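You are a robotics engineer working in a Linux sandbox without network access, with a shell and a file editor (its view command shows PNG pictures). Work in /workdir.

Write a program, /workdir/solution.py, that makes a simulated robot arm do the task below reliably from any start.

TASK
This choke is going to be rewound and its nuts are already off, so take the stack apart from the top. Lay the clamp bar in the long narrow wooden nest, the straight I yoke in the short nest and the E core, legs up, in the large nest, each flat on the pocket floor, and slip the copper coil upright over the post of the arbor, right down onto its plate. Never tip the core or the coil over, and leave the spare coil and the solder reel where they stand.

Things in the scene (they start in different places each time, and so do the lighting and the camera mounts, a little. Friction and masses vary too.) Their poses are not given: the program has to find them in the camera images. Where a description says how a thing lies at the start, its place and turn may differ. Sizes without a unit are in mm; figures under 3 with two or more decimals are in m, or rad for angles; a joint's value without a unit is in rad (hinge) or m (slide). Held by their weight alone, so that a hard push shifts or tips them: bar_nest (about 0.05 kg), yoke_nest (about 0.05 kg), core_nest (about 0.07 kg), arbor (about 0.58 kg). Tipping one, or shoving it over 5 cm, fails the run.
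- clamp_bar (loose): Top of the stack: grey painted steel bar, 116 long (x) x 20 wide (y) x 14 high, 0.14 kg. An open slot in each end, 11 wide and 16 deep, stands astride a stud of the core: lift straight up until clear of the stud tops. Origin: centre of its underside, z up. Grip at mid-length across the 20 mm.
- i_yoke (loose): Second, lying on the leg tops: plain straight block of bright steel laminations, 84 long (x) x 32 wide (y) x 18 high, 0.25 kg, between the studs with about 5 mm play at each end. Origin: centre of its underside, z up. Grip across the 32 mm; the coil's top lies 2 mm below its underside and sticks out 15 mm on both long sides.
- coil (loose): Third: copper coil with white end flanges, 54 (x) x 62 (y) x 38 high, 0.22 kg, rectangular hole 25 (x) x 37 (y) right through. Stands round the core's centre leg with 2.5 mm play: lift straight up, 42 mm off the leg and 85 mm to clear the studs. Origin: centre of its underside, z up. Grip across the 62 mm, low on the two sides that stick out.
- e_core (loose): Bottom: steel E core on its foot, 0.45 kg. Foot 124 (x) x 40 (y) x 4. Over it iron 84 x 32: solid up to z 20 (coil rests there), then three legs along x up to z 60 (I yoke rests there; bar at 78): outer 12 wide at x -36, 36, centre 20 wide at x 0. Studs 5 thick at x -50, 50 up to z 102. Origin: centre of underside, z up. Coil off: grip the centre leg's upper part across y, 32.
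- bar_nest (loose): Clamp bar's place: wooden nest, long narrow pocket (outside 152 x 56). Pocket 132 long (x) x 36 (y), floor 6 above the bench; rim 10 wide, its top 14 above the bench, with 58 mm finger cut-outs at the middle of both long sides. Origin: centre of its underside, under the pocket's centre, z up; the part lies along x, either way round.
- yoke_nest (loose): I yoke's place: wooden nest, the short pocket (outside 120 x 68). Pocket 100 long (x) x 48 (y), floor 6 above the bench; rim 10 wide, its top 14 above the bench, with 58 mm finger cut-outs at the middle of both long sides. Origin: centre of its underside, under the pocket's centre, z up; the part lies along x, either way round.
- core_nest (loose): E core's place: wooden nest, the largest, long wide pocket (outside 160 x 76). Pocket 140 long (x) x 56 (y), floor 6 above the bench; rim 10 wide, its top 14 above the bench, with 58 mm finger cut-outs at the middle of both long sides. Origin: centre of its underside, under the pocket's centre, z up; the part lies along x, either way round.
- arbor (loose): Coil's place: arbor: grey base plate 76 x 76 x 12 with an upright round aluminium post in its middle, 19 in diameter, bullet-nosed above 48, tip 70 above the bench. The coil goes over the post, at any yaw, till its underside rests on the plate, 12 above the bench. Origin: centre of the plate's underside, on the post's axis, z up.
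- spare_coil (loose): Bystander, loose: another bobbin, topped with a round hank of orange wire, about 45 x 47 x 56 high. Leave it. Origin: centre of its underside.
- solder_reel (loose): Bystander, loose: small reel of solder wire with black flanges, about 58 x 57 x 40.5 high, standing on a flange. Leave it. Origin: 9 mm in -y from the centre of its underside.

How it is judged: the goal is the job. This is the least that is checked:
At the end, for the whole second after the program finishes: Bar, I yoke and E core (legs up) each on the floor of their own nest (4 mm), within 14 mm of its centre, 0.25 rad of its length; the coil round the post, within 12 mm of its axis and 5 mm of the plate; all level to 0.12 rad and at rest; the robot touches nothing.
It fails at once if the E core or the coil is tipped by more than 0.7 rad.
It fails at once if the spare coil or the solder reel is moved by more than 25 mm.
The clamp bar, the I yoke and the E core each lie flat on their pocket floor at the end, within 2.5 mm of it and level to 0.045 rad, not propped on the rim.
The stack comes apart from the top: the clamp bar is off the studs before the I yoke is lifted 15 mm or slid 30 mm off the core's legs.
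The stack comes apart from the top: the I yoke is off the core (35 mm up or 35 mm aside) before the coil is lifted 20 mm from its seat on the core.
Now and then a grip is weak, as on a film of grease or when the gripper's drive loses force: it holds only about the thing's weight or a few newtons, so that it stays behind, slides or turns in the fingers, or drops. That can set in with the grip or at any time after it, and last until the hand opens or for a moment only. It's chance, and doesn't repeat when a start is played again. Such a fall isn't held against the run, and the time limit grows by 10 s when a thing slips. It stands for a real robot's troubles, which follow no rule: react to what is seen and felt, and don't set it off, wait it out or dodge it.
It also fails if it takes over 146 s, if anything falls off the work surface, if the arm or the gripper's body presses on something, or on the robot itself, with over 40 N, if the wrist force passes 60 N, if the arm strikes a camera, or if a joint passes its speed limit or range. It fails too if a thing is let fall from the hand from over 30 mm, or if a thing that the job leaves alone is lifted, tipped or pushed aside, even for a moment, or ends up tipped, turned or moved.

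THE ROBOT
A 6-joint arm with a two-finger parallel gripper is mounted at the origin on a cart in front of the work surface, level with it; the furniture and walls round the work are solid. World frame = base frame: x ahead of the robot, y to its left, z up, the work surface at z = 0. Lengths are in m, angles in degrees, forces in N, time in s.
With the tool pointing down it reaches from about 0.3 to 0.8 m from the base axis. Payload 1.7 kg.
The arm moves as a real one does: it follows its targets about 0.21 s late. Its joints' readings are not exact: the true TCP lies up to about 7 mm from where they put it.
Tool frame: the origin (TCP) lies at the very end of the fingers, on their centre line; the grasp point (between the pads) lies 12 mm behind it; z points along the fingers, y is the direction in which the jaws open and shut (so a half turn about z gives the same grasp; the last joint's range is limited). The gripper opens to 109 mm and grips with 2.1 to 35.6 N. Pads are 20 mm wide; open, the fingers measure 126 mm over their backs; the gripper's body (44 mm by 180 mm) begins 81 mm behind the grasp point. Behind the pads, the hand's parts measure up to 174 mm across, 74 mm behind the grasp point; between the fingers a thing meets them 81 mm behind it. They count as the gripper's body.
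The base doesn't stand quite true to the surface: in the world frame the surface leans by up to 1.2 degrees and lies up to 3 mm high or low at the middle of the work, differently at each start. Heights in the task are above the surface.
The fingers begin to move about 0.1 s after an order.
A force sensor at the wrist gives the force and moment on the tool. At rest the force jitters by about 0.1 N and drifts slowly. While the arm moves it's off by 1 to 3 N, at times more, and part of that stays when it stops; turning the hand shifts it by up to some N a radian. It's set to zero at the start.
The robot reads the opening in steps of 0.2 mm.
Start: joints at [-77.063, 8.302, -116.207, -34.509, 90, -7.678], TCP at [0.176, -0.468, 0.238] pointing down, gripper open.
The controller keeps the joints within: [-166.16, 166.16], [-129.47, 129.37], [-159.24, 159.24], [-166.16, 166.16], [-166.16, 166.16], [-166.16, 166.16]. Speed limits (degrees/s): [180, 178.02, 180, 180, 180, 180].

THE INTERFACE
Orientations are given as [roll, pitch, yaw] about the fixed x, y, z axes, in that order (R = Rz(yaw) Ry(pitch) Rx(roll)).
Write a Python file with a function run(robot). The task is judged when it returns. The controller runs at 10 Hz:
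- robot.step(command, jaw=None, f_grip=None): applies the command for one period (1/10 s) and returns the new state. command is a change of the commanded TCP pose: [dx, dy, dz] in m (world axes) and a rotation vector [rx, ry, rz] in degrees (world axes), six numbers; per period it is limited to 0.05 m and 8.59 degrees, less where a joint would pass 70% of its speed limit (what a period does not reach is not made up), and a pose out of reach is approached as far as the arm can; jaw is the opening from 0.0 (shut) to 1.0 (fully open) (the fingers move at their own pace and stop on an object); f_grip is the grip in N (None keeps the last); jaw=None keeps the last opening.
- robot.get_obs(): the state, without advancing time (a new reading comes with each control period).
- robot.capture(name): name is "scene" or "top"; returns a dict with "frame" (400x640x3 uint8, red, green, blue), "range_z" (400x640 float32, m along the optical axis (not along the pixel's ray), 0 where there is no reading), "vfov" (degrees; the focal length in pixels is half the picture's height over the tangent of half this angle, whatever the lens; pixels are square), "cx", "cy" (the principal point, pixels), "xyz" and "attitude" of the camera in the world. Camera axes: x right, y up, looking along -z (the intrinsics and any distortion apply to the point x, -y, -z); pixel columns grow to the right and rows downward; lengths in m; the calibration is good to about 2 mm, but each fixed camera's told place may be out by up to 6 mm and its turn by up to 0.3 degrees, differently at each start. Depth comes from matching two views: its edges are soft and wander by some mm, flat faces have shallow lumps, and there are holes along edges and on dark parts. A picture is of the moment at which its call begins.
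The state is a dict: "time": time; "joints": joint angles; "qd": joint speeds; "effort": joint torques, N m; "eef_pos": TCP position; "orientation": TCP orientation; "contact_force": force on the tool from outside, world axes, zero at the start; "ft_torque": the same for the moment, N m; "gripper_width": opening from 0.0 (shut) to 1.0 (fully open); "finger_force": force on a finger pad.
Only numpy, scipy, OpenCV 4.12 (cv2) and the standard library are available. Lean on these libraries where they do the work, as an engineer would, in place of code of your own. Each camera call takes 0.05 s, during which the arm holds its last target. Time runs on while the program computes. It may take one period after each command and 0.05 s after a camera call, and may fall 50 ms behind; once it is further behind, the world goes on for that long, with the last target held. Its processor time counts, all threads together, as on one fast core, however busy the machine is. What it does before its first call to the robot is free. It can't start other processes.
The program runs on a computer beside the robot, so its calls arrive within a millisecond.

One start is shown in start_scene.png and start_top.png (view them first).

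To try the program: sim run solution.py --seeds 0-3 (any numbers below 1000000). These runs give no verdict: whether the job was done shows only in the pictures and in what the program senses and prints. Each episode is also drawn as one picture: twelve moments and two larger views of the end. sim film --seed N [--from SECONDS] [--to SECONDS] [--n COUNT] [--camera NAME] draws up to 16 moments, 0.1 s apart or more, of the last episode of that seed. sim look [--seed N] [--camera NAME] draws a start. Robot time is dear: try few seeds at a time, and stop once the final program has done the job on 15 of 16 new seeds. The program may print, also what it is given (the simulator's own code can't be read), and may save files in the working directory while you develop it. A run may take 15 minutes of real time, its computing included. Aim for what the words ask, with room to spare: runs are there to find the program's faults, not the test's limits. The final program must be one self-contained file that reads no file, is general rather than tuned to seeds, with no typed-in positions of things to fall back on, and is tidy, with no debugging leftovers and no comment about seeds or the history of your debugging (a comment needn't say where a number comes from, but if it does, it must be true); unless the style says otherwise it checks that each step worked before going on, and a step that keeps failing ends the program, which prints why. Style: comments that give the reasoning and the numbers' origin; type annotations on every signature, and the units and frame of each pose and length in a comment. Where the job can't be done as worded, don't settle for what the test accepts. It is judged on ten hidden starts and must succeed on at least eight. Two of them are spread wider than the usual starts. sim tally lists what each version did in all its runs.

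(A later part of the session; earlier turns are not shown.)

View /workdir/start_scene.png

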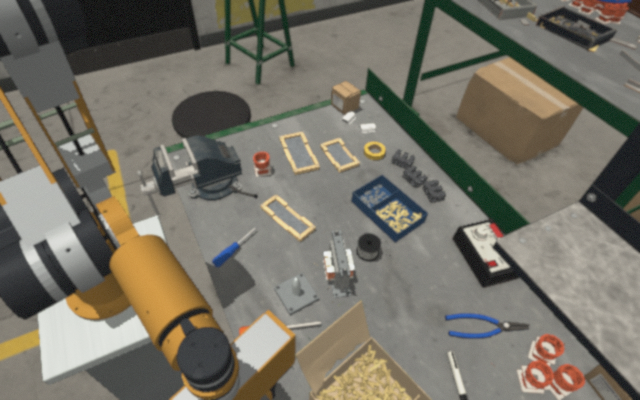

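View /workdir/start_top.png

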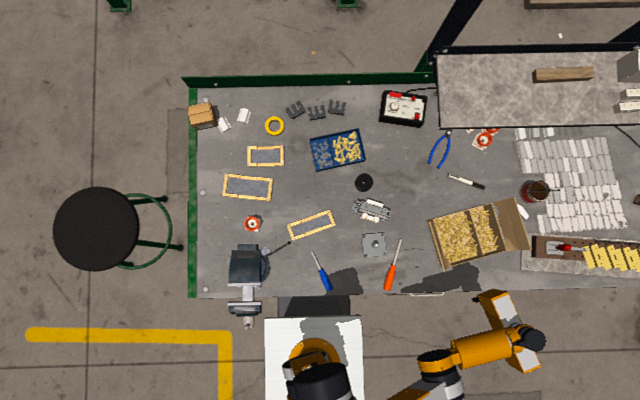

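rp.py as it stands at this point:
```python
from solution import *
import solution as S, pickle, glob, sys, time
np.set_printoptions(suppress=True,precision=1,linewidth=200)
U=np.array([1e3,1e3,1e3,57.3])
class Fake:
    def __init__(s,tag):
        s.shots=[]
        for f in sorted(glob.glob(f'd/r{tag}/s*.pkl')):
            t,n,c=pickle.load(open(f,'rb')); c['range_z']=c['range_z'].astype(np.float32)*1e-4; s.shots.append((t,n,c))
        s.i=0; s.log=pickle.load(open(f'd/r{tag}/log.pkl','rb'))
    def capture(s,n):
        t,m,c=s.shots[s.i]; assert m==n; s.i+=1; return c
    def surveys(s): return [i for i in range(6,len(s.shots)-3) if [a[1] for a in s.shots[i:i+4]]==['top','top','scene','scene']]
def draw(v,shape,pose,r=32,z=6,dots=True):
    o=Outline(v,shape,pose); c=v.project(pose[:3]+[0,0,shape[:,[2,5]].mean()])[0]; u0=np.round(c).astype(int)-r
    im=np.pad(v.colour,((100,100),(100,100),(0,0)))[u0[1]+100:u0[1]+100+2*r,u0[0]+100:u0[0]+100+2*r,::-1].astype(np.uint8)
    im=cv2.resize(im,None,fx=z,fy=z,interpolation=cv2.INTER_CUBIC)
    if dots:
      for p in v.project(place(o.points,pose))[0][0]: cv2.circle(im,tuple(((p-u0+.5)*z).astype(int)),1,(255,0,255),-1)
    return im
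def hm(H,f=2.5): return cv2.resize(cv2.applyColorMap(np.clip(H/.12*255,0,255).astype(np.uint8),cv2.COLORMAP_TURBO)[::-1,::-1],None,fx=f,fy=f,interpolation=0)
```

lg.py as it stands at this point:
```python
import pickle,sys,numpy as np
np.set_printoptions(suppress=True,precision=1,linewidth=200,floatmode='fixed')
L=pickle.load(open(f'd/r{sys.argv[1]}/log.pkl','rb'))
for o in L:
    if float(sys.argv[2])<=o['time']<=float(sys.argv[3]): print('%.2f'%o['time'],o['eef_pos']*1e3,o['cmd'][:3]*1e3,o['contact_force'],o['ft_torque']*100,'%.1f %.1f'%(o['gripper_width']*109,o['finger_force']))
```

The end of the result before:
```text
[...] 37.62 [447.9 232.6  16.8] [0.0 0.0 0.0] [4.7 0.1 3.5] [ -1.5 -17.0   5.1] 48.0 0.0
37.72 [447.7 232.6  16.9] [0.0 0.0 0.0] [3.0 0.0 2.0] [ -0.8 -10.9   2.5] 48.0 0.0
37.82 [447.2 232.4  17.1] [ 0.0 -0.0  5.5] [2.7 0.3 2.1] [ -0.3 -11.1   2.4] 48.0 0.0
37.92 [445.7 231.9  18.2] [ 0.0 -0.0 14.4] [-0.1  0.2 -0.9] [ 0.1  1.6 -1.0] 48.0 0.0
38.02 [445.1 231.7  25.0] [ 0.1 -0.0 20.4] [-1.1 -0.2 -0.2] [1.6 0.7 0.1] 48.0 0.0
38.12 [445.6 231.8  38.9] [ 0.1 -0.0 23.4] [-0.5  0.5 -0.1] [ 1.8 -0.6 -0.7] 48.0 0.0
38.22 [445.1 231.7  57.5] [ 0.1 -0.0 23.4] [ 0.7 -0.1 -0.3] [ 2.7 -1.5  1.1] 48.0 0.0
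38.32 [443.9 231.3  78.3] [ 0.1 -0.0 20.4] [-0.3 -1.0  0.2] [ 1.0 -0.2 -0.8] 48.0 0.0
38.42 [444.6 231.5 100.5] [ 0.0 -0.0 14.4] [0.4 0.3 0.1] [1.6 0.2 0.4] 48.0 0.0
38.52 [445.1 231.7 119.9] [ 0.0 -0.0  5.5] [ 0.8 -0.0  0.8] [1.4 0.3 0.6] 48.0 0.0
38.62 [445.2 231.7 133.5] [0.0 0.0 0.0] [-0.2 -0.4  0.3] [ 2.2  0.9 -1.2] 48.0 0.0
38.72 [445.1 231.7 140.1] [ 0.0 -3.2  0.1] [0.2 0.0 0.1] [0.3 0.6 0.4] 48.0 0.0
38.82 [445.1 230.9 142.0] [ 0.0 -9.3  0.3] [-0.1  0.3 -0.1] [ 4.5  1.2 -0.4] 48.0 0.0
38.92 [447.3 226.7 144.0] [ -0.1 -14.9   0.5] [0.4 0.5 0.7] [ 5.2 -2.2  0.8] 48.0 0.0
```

```bash
cd /workdir && cat > hr5.py <<'E'
from rp import *
tag=sys.argv[1]; P=PARTS[int(sys.argv[2])]
F=Fake(tag); B=Bench(F); rows=[]
for k in F.surveys():
    F.i=k; B.survey(); h=B.holders[P.name]
    pose,m=best_fit(B.views,P.shape,at_height(h,P.floor),(0,),3)
    print('%.1f'%F.shots[k][0],h*U,pose*U,'%.2f'%m,np.round(B.judge(P,pose),4).tolist(),B.is_home(P,True),B.is_home(P,False), B.intruder(P)[[0,-1]]*1e3 if len(B.intruder(P)) else '')
    rows.append(np.vstack([draw(v,P.holder,h,r=36,z=4,dots=False) for v in B.views]))
cv2.imwrite('d/o.png',np.hstack(rows[-7:]))
E
python3 hr5.py 73576 1; cp d/o.png d/o8.png; python3 hr5.py 39374 3; python3 lg.py 73576 42 49
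```

View /workdir/d/o8.png

View /workdir/d/o.png

```text
21.5 [ 365.2 -295.2    0.    81.3] [ 360.8 -297.1    6.    81.6] 0.12 [0.0214, -0.0177] False False [[  1. -29.]
 [ 18.  45.]]
33.1 [ 407.9 -302.9    0.    82.6] [ 408.1 -301.1    6.    85.9] 0.13 [0.0299, -0.017] False False [[ 3. 15.]
 [12. 45.]]
51.8 [ 408.3 -302.9    0.    82.6] [ 407.9 -305.1    6.    81.6] 0.30 [0.7107, 0.0049] True False [[ 3. 14.]
 [12. 45.]]
72.7 [ 408.3 -302.8    0.    82.4] [ 416.1 -305.7    6.    76.3] 0.30 [0.7225, 0.0049] False False [[ 2. 15.]
 [12. 45.]]
93.4 [ 410.3 -303.9    0.    81. ] [ 410.4 -304.     6.    76.6] 0.31 [0.7691, 0.0049] True False [[ 3. 17.]
 [11. 45.]]
114.5 [ 410.  -304.2    0.    81. ] [ 411.8 -308.4    6.    73.1] 0.38 [0.9272, 0.0008] True False [[ 3. 18.]
 [11. 45.]]
135.5 [ 410.1 -303.7    0.    80.7] [ 410.1 -305.     6.    66.8] 0.31 [0.807, 0.0036] True False [[ 2. 18.]
 [11. 45.]]
20.5 [584.8 302.9   0.   77.3] [582.1 304.9   6.   77.4] 0.10 [0.0769, -0.0452] False False 
41.5 [584.8 302.9   0.   77.3] [582.4 304.9   6.   77.4] 0.10 [0.0875, -0.0465] False False 
62.4 [584.8 302.9   0.   77.3] [582.3 305.7   6.   77.6] 0.10 [0.0535, -0.0453] False False 
85.0 [585.1 303.    0.   76.6] [585.1 306.    6.   64.8] 0.28 [0.5584, 0.0025] False False 
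106.1 [585.1 302.9   0.   77.3] [583.7 301.8   6.   77.6] 0.32 [0.6361, -0.002] True True 
42.05 [ 439.1 -298.3  214.6] [-6.9 -0.8  0.1] [-0.6  1.1 -2.1] [0.8 1.4 1.0] 31.5 25.0
42.15 [ 428.5 -298.9  215.0] [-2.5 -0.3  0.0] [-0.9  0.9 -2.7] [0.6 1.7 0.8] 31.5 25.0
42.25 [ 421.7 -299.4  215.0] [0.0 0.0 0.0] [-0.8  0.9 -2.6] [1.4 3.1 2.0] 31.5 25.0
42.35 [ 418.6 -300.2  215.1] [0.0 0.0 0.0] [-1.0  0.5 -2.0] [0.0 0.2 0.8] 31.5 25.0
42.45 [ 417.3 -300.4  214.5] [0.0 0.0 0.0] [-0.1  0.9 -2.2] [ 0.7 -0.0  0.7] 31.5 25.0
42.73 [ 416.4 -300.8  214.3] [-0.9  0.2  0.0] [-0.2  0.8 -2.4] [ 0.4 -0.5  1.9] 31.5 25.0
42.83 [ 416.0 -300.8  214.3] [-0.0 -0.0 -1.3] [-0.4  1.0 -2.1] [ 2.2 -0.6  1.5] 31.5 25.0
42.92 [ 415.7 -300.8  214.1] [-0.0 -0.0 -3.7] [-0.3  1.0 -2.8] [ 1.2 -0.3  0.9] 31.5 25.0
43.02 [ 415.7 -301.0  214.0] [-0.1 -0.0 -5.7] [-0.5  1.2 -2.4] [ 1.6 -0.2  2.2] 31.5 25.0
43.12 [ 415.9 -301.3  211.7] [-0.1 -0.0 -7.5] [-0.6  0.8 -1.9] [ 1.4 -0.8  0.6] 31.5 25.0
43.23 [ 415.7 -301.1  205.0] [-0.1 -0.0 -9.0] [-1.3  1.2 -1.7] [ 0.1 -1.1  1.2] 31.5 25.0
43.33 [ 415.4 -301.0  196.3] [ -0.1  -0.0 -10.2] [-0.2  0.7 -2.5] [ 1.8 -0.2  1.2] 31.5 25.0
43.42 [ 415.2 -301.0  186.9] [ -0.1  -0.0 -11.1] [-0.7  0.6 -2.8] [ 1.1 -0.7  1.7] 31.5 25.0
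43.52 [ 415.2 -301.0  176.9] [ -0.1  -0.0 -11.7] [-0.8  0.9 -3.0] [ 1.1 -1.5  1.8] 31.5 25.0
43.62 [ 415.1 -301.1  166.1] [ -0.1  -0.0 -11.9] [-0.8  1.0 -2.1] [ 1.9 -2.2  1.6] 31.5 25.0
43.73 [ 415.0 -301.1  154.7] [ -0.1  -0.0 -11.9] [-0.5  1.1 -2.1] [ 1.4 -1.6  1.7] 31.5 25.0
43.83 [ 414.9 -301.1  142.9] [ -0.1  -0.0 -11.7] [-1.5  1.0 -2.4] [ 1.1 -2.6  1.6] 31.5 25.0
43.92 [ 414.7 -301.1  131.1] [ -0.1  -0.0 -11.1] [-1.2  0.9 -2.1] [ 2.3 -1.0  1.9] 31.5 25.0
44.02 [ 414.6 -301.1  119.5] [ -0.1  -0.0 -10.2] [-0.3  1.6 -2.9] [ 0.8 -1.7  2.5] 31.5 25.0
44.12 [ 414.4 -301.0  108.5] [-0.1 -0.0 -9.0] [-0.6  1.1 -1.9] [ 1.4 -1.6  1.9] 31.5 25.0
44.23 [ 414.2 -301.0   98.4] [-0.1 -0.0 -7.5] [-0.0  1.2 -3.0] [ 0.1 -1.8  2.0] 31.5 25.0
44.33 [ 414.0 -300.9   89.5] [-0.1 -0.0 -5.7] [-0.2  0.8 -2.3] [ 1.0 -1.9  2.2] 31.5 25.0
44.42 [ 413.9 -300.9   82.1] [-0.0 -0.0 -3.7] [-0.7  0.9 -2.7] [ 0.4 -1.5  0.1] 31.5 25.0
44.52 [ 413.9 -300.9   76.6] [-0.0 -0.0 -1.3] [-0.4  1.1 -3.0] [ 1.6 -1.7  2.0] 31.5 25.0
44.62 [ 413.9 -300.9   73.1] [0.0 0.0 0.0] [-0.1  0.9 -2.5] [ 0.8 -1.2  1.8] 31.5 25.0
44.73 [ 413.9 -301.0   71.7] [0.0 0.0 0.0] [-0.4  0.9 -2.0] [ 1.5 -2.0  1.9] 31.5 25.0
44.83 [ 414.1 -301.2   71.4] [0.0 0.0 0.0] [-0.5  1.1 -1.9] [ 1.4 -1.8  2.7] 31.5 25.0
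44.92 [ 414.1 -301.2   71.2] [0.0 0.0 0.0] [-0.6  0.9 -2.1] [ 0.9 -1.7  2.8] 31.5 25.0
45.02 [ 414.1 -301.2   71.0] [-0.0 -0.0 -2.5] [-0.8  0.9 -1.9] [ 1.9 -1.6  1.9] 31.5 25.0
45.12 [ 414.2 -301.3   70.2] [-0.0 -0.0 -2.5] [-0.4  0.8 -2.2] [ 1.4 -0.6  1.5] 31.5 25.0
45.23 [ 414.1 -301.2   68.0] [-0.0 -0.0 -2.5] [-0.8  0.5 -2.2] [ 1.3 -2.4  1.7] 31.5 25.0
45.33 [ 413.9 -301.0   65.4] [-0.0 -0.0 -2.5] [-0.4  1.0 -2.3] [ 0.9 -0.3  2.5] 31.5 25.0
45.42 [ 413.9 -301.0   62.9] [-0.0 -0.0 -2.5] [-0.9  1.1 -2.1] [ 0.1 -0.8  1.2] 31.5 25.0
45.52 [ 413.9 -301.0   60.4] [-0.0 -0.0 -2.5] [-0.4  0.8 -2.3] [ 0.6 -1.2  2.3] 31.5 25.0
45.62 [ 413.9 -301.0   58.0] [-0.0 -0.0 -0.5] [-0.7  1.2 -2.1] [ 0.3 -1.3  1.2] 31.5 25.0
45.73 [ 413.7 -300.9   56.1] [0.0 0.0 0.0] [-0.7  1.3 -2.5] [ 2.0 -1.9  3.1] 31.5 25.0
45.83 [ 413.6 -301.1   55.4] [0.0 0.0 0.0] [-0.7  0.9 -2.2] [ 2.3 -0.4  1.3] 31.5 25.0
45.92 [ 413.7 -301.2   55.3] [0.0 0.0 0.0] [-0.5  0.8 -2.1] [ 1.4 -1.5  1.5] 31.5 25.0
46.02 [ 413.8 -301.3   55.3] [0.0 0.0 0.0] [-0.5  0.8 -2.2] [ 0.1 -1.7  2.0] 31.5 25.0
46.12 [ 413.8 -301.3   55.3] [0.0 0.0 0.0] [-0.5  0.9 -2.2] [ 1.7 -0.7  1.5] 31.5 25.0
46.23 [ 413.8 -301.3   55.2] [-0.0 -0.0 -2.5] [-0.4  0.8 -2.1] [ 1.4 -0.5  1.2] 31.5 25.0
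46.33 [ 414.0 -301.4   54.5] [-0.0 -0.0 -2.5] [-0.6  0.9 -2.2] [ 1.1 -1.6  1.7] 31.5 25.0
46.42 [ 413.9 -301.4   52.5] [-0.0 -0.0 -2.5] [-0.2  0.8 -2.1] [ 1.1 -1.9  1.6] 31.5 25.0
46.52 [ 413.6 -301.1   49.8] [-0.0 -0.0 -2.5] [-0.5  0.8 -2.3] [ 0.9 -0.3  1.5] 31.5 25.0
46.62 [ 413.5 -301.0   47.3] [-0.0 -0.0 -2.5] [-0.8  1.2 -2.0] [ 1.0 -1.7  3.6] 31.5 25.0
46.73 [ 413.6 -301.1   44.9] [-0.0 -0.0 -2.5] [-0.4  1.8 -2.3] [ 1.1 -0.8  2.4] 31.5 25.0
46.83 [ 413.6 -301.1   42.5] [-0.0 -0.0 -2.5] [-0.7  1.0 -2.0] [ 1.1 -1.1  0.7] 31.5 25.0
46.92 [ 413.6 -301.1   40.0] [-0.0 -0.0 -2.5] [-0.6  1.2 -2.3] [ 1.3 -1.9  2.3] 31.5 25.0
47.02 [ 413.5 -301.0   37.5] [-0.0 -0.0 -2.0] [-0.5  1.2 -2.0] [ 1.8 -1.9  1.2] 31.5 25.0
47.12 [ 413.4 -300.9   35.1] [0.0 0.0 0.0] [-0.3  1.0 -1.7] [ 0.3 -1.3  1.6] 31.5 25.0
47.23 [ 413.3 -300.8   33.5] [0.0 0.0 0.0] [-0.4  0.6 -2.4] [ 1.6 -1.0  1.8] 31.5 25.0
47.33 [ 413.4 -300.8   33.1] [0.0 0.0 0.0] [-0.4  0.9 -2.3] [ 1.9 -1.7  2.1] 31.5 25.0
47.42 [ 413.4 -300.9   33.1] [-0.0 -0.0 -0.8] [-0.5  0.9 -2.2] [ 1.1 -1.2  1.3] 31.5 25.0
47.52 [ 413.5 -301.0   32.9] [-0.0 -0.0 -0.8] [-0.4  0.9 -2.1] [ 1.2 -1.0  2.3] 31.5 25.0
47.62 [ 413.4 -300.9   32.2] [-0.0 -0.0 -0.8] [-0.5  1.0 -2.2] [ 0.8 -1.5  0.9] 31.5 25.0
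47.73 [ 413.5 -301.0   31.6] [-0.0 -0.0 -0.8] [-1.3  1.3  2.1] [16.5 22.2  1.9] 31.5 25.0
47.83 [ 413.7 -301.2   31.3] [0.0 0.0 2.2] [-1.7  2.2  5.9] [30.1 42.7  0.4] 31.5 25.0
47.92 [ 413.7 -301.2   31.2] [-0.0 -0.0 -0.8] [-1.6  2.0  5.8] [25.3 35.8  1.0] 31.5 25.0
48.02 [ 413.7 -301.2   31.2] [-0.0 -0.0 -0.8] [-1.6  1.8  5.6] [25.8 36.1  0.6] 31.5 25.0
48.12 [ 413.7 -301.2   31.2] [-0.0 -0.0 -0.8] [-1.6  2.0  5.7] [25.8 36.5  0.6] 31.5 25.0
48.23 [ 413.8 -301.3   31.2] [-0.0 -0.0 -0.8] [-1.9  2.5  7.0] [37.2 42.8 -0.6] 31.5 25.0
48.33 [ 414.0 -301.5   30.9] [-0.0 -0.0 -0.8] [-2.6  3.2 11.0] [56.1 65.1 -2.1] 31.5 25.0
48.42 [ 414.3 -301.7   30.5] [-0.0 -0.0 -0.8] [-3.2  4.0 14.3] [73.4 85.1 -1.7] 31.5 25.0
48.52 [ 414.4 -301.9   30.3] [0.0 0.0 3.7] [-3.0  3.9 16.4] [73.0 85.8 -2.2] 31.5 25.0
48.62 [ 414.5 -301.8   30.2] [0.0 0.0 0.0] [-2.3  3.4 14.2] [58.8 62.7 -2.0] 31.5 25.0
48.73 [ 414.1 -301.4   29.7] [0.0 0.0 0.0] [-0.7  0.7  0.4] [-1.9 -0.8  1.5] 41.3 0.0
48.83 [ 413.3 -300.7   28.8] [0.0 0.0 0.0] [-0.7  0.6  0.1] [ 0.5 -2.0  2.1] 47.2 0.0
48.92 [ 413.2 -300.6   29.3] [0.0 0.0 0.0] [-0.7  0.6  0.1] [ 0.7 -1.2  1.2] 47.8 0.0
```

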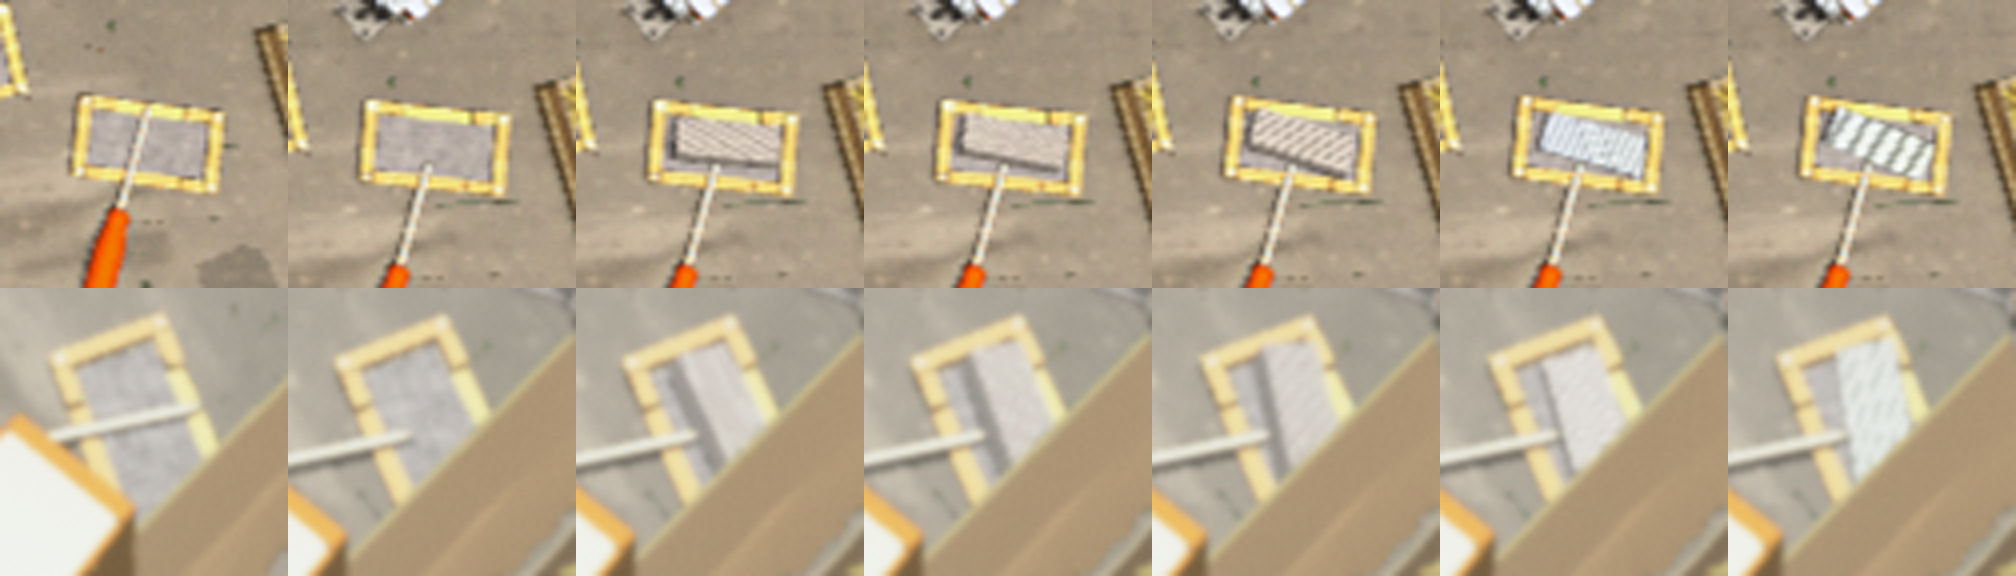

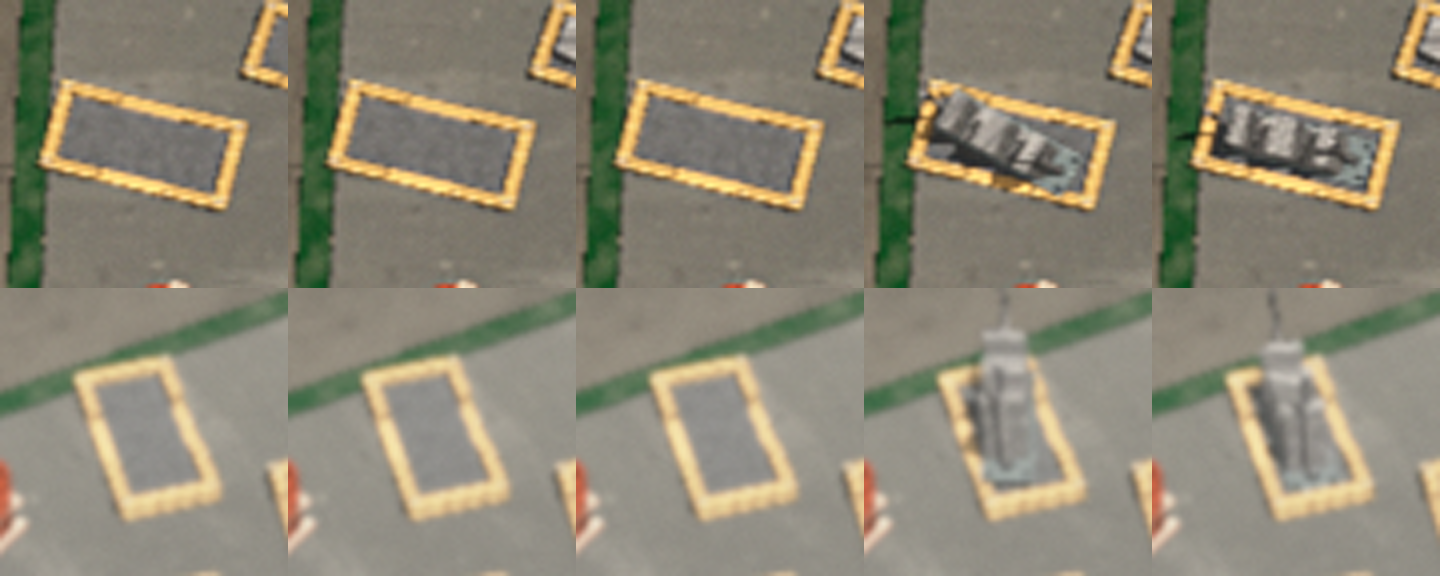

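```bash
cd /workdir && python3 - <<'E'
from rp import *
F=Fake('39374'); B=Bench(F)
print(B.stack*U)
for k,P in zip(F.surveys(),PARTS[1:]):
    F.i=k; B.survey(); p=B.in_stack(P); print(P.name,p*U,(B.roomiest(at_height(p,p[2]+P.grip),0,.01,np.radians(15)))*U)
for o in F.log:
    if 65<o['time']<81 and int(o['time']*10)%2==0: print('%.2f'%o['time'],o['eef_pos']*1e3,o['orientation'],o['contact_force'],o['ft_torque']*100,'%.1f %.1f'%(o['gripper_width']*109,o['finger_force']))
E
```

```text
[ 492.9 -283.7    0.   166.3]
I yoke [ 493.2 -283.5   60.   166.9] [ 493.2 -283.5   63.   174.4]
coil [ 493.5 -283.5   20.   166.9] [ 493.5 -283.5   27.   181.9]
E core [ 492.8 -280.6    0.   167.7] [ 492.7 -280.6   32.   182.7]
65.04 [ 472.2 -280.4  196.6] [179.8   0.5  -0.3] [1.  0.3 0. ] [-0.8 -5.6  1.3] 55.9 0.0
65.24 [ 487.7 -284.4  195.4] [180.    0.6   2. ] [ 0.4 -0.3 -0.2] [ 0.6 -3.4  0. ] 55.9 0.0
65.44 [ 491.6 -284.8  196. ] [180.    0.6   2.5] [0.3 0.  0.2] [ 1.  -2.1 -0.1] 55.9 0.0
65.64 [ 492.5 -284.6  195.8] [-180.     0.6    2.7] [ 0.1 -0.  -0. ] [-0.5 -1.8  0.2] 55.9 0.0
65.84 [ 492.7 -284.5  195. ] [-179.9    0.6    2.7] [-0.   0.1  0.1] [ 1.9 -0.8  0. ] 55.9 0.0
66.04 [ 494.  -285.4  190.7] [180.    0.5   2.7] [ 0.1 -0.1  0.4] [-0.1 -2.1  0.2] 55.9 0.0
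66.24 [ 493.1 -284.7  175.7] [-180.     0.6    2.7] [ 0.8 -0.4  0.7] [-0.5 -0.3 -0.3] 55.9 0.0
66.44 [ 492.8 -284.5  156.3] [-179.9    0.6    2.7] [ 0.3 -0.7 -0.2] [-0.1 -1.   0.3] 55.9 0.0
66.64 [ 492.6 -284.4  134.4] [-179.9    0.7    2.7] [0.2 0.4 0.4] [-0.7 -2.3  1.3] 55.9 0.0
66.84 [ 492.3 -284.2  112.3] [-179.9    0.7    2.8] [ 0.5 -0.2  0.2] [ 0.1 -2.3  0.8] 55.9 0.0
67.04 [ 492.  -283.9   93.1] [-179.9    0.7    2.8] [ 0.9 -0.2  0.1] [-1.  -1.6  0.2] 55.9 0.0
67.24 [ 491.9 -283.8   80. ] [-179.9    0.7    2.8] [-0.2  0.3  0.2] [ 1.1 -1.6  0.2] 55.9 0.0
67.44 [ 491.9 -283.9   74.9] [-179.9    0.6    2.8] [ 0.  0. -0.] [ 0.1 -1.7  0.7] 55.9 0.0
67.64 [ 492.1 -284.    74.4] [-180.     0.6    2.8] [ 0.2 -0.3  0.1] [-0.7 -1.8  1. ] 55.9 0.0
67.84 [ 492.2 -284.1   73.4] [-180.     0.5    2.8] [0.6 0.2 0.5] [ 0.9 -1.8  0.5] 55.9 0.0
68.04 [ 491.7 -284.4   68.6] [-179.9    0.6    2.7] [ 0.3 -0.1  0.4] [-0.5 -2.7  0.8] 55.9 0.0
68.24 [ 491.5 -284.4   63.7] [-179.9    0.6    2.7] [ 0.3 -0.3  0. ] [ 0.6 -1.1  0.5] 55.9 0.0
68.44 [ 491.5 -284.5   58.8] [-179.9    0.6    2.7] [ 0.4 -0.4  0.3] [-0.4 -0.8  0.5] 55.9 0.0
68.64 [ 491.4 -284.5   53.8] [-179.9    0.6    2.7] [-0.  -0.3  0.1] [ 0.3 -1.3 -0.1] 55.9 0.0
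68.84 [ 491.4 -284.5   48.8] [-179.9    0.6    2.7] [ 0.2 -0.   0.1] [-0.2 -2.2 -0. ] 55.9 0.0
69.04 [ 491.3 -284.5   43.8] [-179.9    0.6    2.7] [-0.1 -0.1  0. ] [0.2 0.1 0.4] 55.9 0.0
69.24 [ 491.3 -284.4   38.8] [-179.9    0.6    2.7] [ 0.2 -0.2 -0.1] [-0.1 -1.1  0.5] 55.9 0.0
69.44 [ 491.1 -284.4   36.1] [-179.9    0.6    2.7] [ 0.3 -0.1  0.3] [-0.4 -0.7  0.4] 55.9 0.0
69.64 [ 491.3 -284.5   36. ] [-180.     0.6    2.7] [ 0.  -0.2  0.4] [-0.7 -0.2  0.1] 55.9 0.0
69.84 [ 491.2 -284.5   35.9] [-179.9    0.6    2.7] [ 0.3 -0.3  0.4] [-0.9 -2.2  0.8] 46.2 0.0
70.04 [ 491.2 -284.5   35.8] [-179.9    0.6    2.7] [ 0.4 -0.   0.7] [ 3.1 -0.9  2.7] 35.0 25.0
70.24 [ 491.2 -284.5   35.8] [-180.     0.6    2.7] [ 0.3 -0.1  0.7] [ 4.  -1.7  2.1] 35.0 25.0
70.44 [ 490.2 -283.8   36.7] [-179.8    0.8    2.7] [-0.   0.2 -5.9] [2.8 0.2 1.5] 35.0 25.0
70.64 [ 490.8 -284.2   40.6] [-179.9    0.6    2.7] [ 0.5 -0.3 -5. ] [-0.1 -0.8 -0.1] 35.0 25.0
70.84 [ 490.7 -284.2   41.2] [-179.9    0.7    2.7] [ 0.3 -0.1 -5.3] [-0.3 -1.4  1.1] 35.0 25.0
71.04 [ 490.4 -283.9   45.4] [-179.8    0.7    2.7] [ 0.3 -0.2 -5.7] [ 0.3 -0.8 -0.1] 35.0 25.0
71.24 [ 490.7 -284.2   56.5] [-179.9    0.6    2.7] [ 0.1 -0.1 -4.4] [-0.1 -0.8 -0.7] 35.0 25.0
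71.44 [ 490.5 -284.    61.2] [-179.9    0.7    2.7] [-0.3 -0.4 -5.5] [-1.  -1.8  0.9] 35.0 25.0
71.64 [ 490.6 -284.1   78.8] [-179.8    0.8    2.7] [ 0.6 -0.8 -6.3] [-0.1 -1.7  0.4] 35.0 25.0
71.84 [ 491.7 -284.9  116.6] [-179.9    0.7    2.7] [-0.2  0.5 -6. ] [-0.9 -0.4 -0. ] 35.0 25.0
72.04 [ 492.7 -285.6  161.9] [-180.     0.6    2.7] [ 1.5 -0.3 -4.3] [ 0.3 -0.2  1.6] 35.0 25.0
72.24 [ 493.1 -285.9  199.8] [179.9   0.5   2.7] [ 0.  -0.2 -4.3] [-0.7 -0.9  0.9] 35.0 25.0
72.44 [ 492.8 -285.7  216.5] [179.9   0.5   2.7] [ 0.2 -0.5 -4.5] [-0.5 -1.  -0.3] 35.0 25.0
72.64 [ 492.8 -283.5  217.4] [-179.9    0.7    2.9] [ 0.3 -0.3 -5.3] [-2.2  1.1  1.2] 35.0 25.0
72.84 [ 494.9 -274.2  217.4] [-179.9    0.7    4. ] [ 0.1 -0.2 -4.7] [-0.4  3.   0.1] 35.0 25.0
73.04 [ 497.1 -258.6  210.4] [-179.9    0.6    6. ] [ 0.2 -0.4 -5.3] [-3.  -1.2  0.7] 35.0 25.0
73.24 [ 500.8 -239.   199.8] [179.9   0.4   8.6] [-0.   0.1 -5.3] [-1.2  0.4  0.3] 35.0 25.0
73.44 [ 504.3 -214.3  181. ] [180.    0.5  11.7] [ 0.9 -0.4 -4.9] [-1.3 -0.3  0. ] 35.0 25.0
73.64 [ 508.9 -185.4  160.7] [-180.     0.5   15.4] [ 0.4 -0.9 -4.5] [-3.  -0.1  0.2] 35.0 25.0
73.84 [ 513.5 -150.6  143. ] [-179.8    0.6   19.8] [ 0.5 -0.9 -6.7] [-2.2  1.3  0. ] 35.0 25.0
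74.04 [ 521.  -111.4  133.8] [-180.     0.4   24.9] [ 0.   0.6 -4.6] [ 0.8 -1.6 -0. ] 35.0 25.0
74.24 [526.8 -72.6 111.4] [-179.9    0.4   29.8] [ 0.7 -0.4 -4.9] [-0.7 -0.6 -0. ] 35.0 25.0
74.44 [531.1 -30.8  91.6] [-179.6    0.7   35.1] [-0.3 -0.6 -6.1] [-2.2 -4.8  0.4] 35.0 25.0
74.64 [536.8  14.4  87.3] [-179.5    0.6   40.9] [ 0.5 -0.4 -5.3] [ 0.8 -1.4 -0.3] 35.0 25.0
74.84 [545.9  59.6  88.6] [-179.8    0.2   46.7] [-0.1  0.5 -5. ] [ 0.1 -0.6 -0.2] 35.0 25.0
75.04 [552.8 103.7  88.2] [-179.8    0.2   52.4] [-0.   0.  -5.9] [ 1.2 -0.2 -0.3] 35.0 25.0
75.24 [559.3 145.5  86.6] [-179.8    0.1   57.7] [-0.  -0.  -4.9] [ 2.3 -0.7 -0. ] 35.0 25.0
75.44 [565.1 183.8  81.4] [-179.7    0.1   62.6] [ 0.7 -0.4 -4.4] [ 1.4 -1.1  0.9] 35.0 25.0
75.64 [570.1 218.2  78.3] [-179.6    0.1   67. ] [ 0.1  0.1 -5.6] [ 2.3 -0.3 -0.2] 35.0 25.0
75.84 [574.8 247.8  78. ] [-179.6    0.1   70.8] [ 0.2 -0.3 -4.9] [ 3.2 -0.9  0.2] 35.0 25.0
76.04 [579.1 271.3  77.8] [-179.5    0.1   73.7] [ 0.5 -0.3 -4.8] [ 3.8 -2.9 -1.3] 35.0 25.0
76.24 [581.9 287.8  78.3] [-179.4    0.1   75.8] [ 0.5  0.4 -5.1] [ 2.6 -1.3  0. ] 35.0 25.0
76.44 [583.3 296.5  78.8] [-179.4    0.1   76.9] [ 0.8  0.3 -4.9] [ 3.5 -2.   0.1] 35.0 25.0
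76.84 [583.9 299.2  79. ] [-179.4    0.1   77.3] [ 0.6  0.3 -4.9] [-0.2 -1.8  0.4] 35.0 25.0
77.04 [583.1 299.3  75.5] [-179.2    0.3   77.3] [ 0.8  0.2 -5.1] [ 1.8 -3.  -0.1] 35.0 25.0
77.24 [583.4 299.5  73.8] [-179.2    0.2   77.3] [ 0.5  0.1 -5. ] [ 1.9 -2.8  1.3] 35.0 25.0
77.44 [584.  299.8  74.4] [-179.4    0.1   77.3] [ 0.5  0.  -5.1] [ 1.3 -2.6 -0.7] 35.0 25.0
77.64 [584.5 300.   74. ] [-179.5    0.1   77.3] [ 0.4  0.3 -4.8] [ 0.3 -2.6  0. ] 35.0 25.0
77.84 [584.8 300.1  69.9] [-179.5    0.    77.3] [ 0.5  0.3 -5.2] [ 1.1 -0.6 -0.3] 35.0 25.0
78.04 [585.1 300.3  65.3] [-179.5    0.    77.3] [ 0.1  0.1 -5.1] [ 0.5 -2.7 -0.6] 35.0 25.0
78.24 [584.2 299.9  59.6] [-179.4    0.1   77.3] [ 0.5 -0.1 -5.3] [ 0.  -1.4  0. ] 35.0 25.0
78.44 [583.9 299.8  54.6] [-179.4    0.1   77.3] [ 0.4  0.6 -5. ] [ 1.2 -1.8  0.3] 35.0 25.0
78.64 [583.8 299.8  52.6] [-179.4    0.1   77.3] [ 0.4  0.3 -5.2] [ 1.2 -1.9  0.9] 35.0 25.0
78.84 [584.  299.9  52.4] [-179.4    0.1   77.3] [ 0.4  0.4 -4.7] [ 0.5 -2.3 -1. ] 35.0 25.0
79.04 [583.9 299.9  50.9] [-179.4    0.1   77.3] [ 0.5  0.2 -5.2] [ 0.8 -2.  -0. ] 35.0 25.0
79.24 [583.7 299.8  49.1] [-179.4    0.1   77.3] [-0.1 -0.3 -2.2] [-7.5 14.6 -0.9] 35.0 25.0
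79.44 [584.4 300.1  48.9] [-179.5   -0.    77.3] [-1.7 -0.5  4.1] [-12.7  55.5   1.9] 35.0 25.0
79.64 [584.4 300.1  48.9] [-179.5   -0.    77.3] [-1.9 -0.5  4.2] [-12.9  55.1   2.3] 35.0 25.0
79.84 [584.4 300.1  48.8] [-179.5   -0.    77.3] [-2.8 -0.4 10.8] [-14.5  74.7   2.2] 35.0 25.0
80.04 [584.6 300.2  48.7] [-179.6   -0.    77.3] [-3.5 -0.8 12.1] [-20.7  97.9   6.3] 35.0 25.0
80.24 [584.4 300.1  48.4] [-179.5   -0.    77.3] [0.5 0.2 0.5] [ 1.1 -2.7  0. ] 47.6 0.0
80.44 [583.7 299.8  47.8] [-179.4    0.1   77.3] [ 0.3 -0.   0.3] [ 0.4 -1.5 -0.4] 48.0 0.0
80.64 [582.6 299.4  47.9] [-179.1    0.3   77.3] [ 0.2 -0.3  0. ] [ 1.8 -1.8 -0.1] 48.0 0.0
80.84 [581.6 299.   66.7] [-179.     0.4   77.3] [ 0.9 -0.2  0. ] [ 1.1  1.1 -1.1] 48.0 0.0
```

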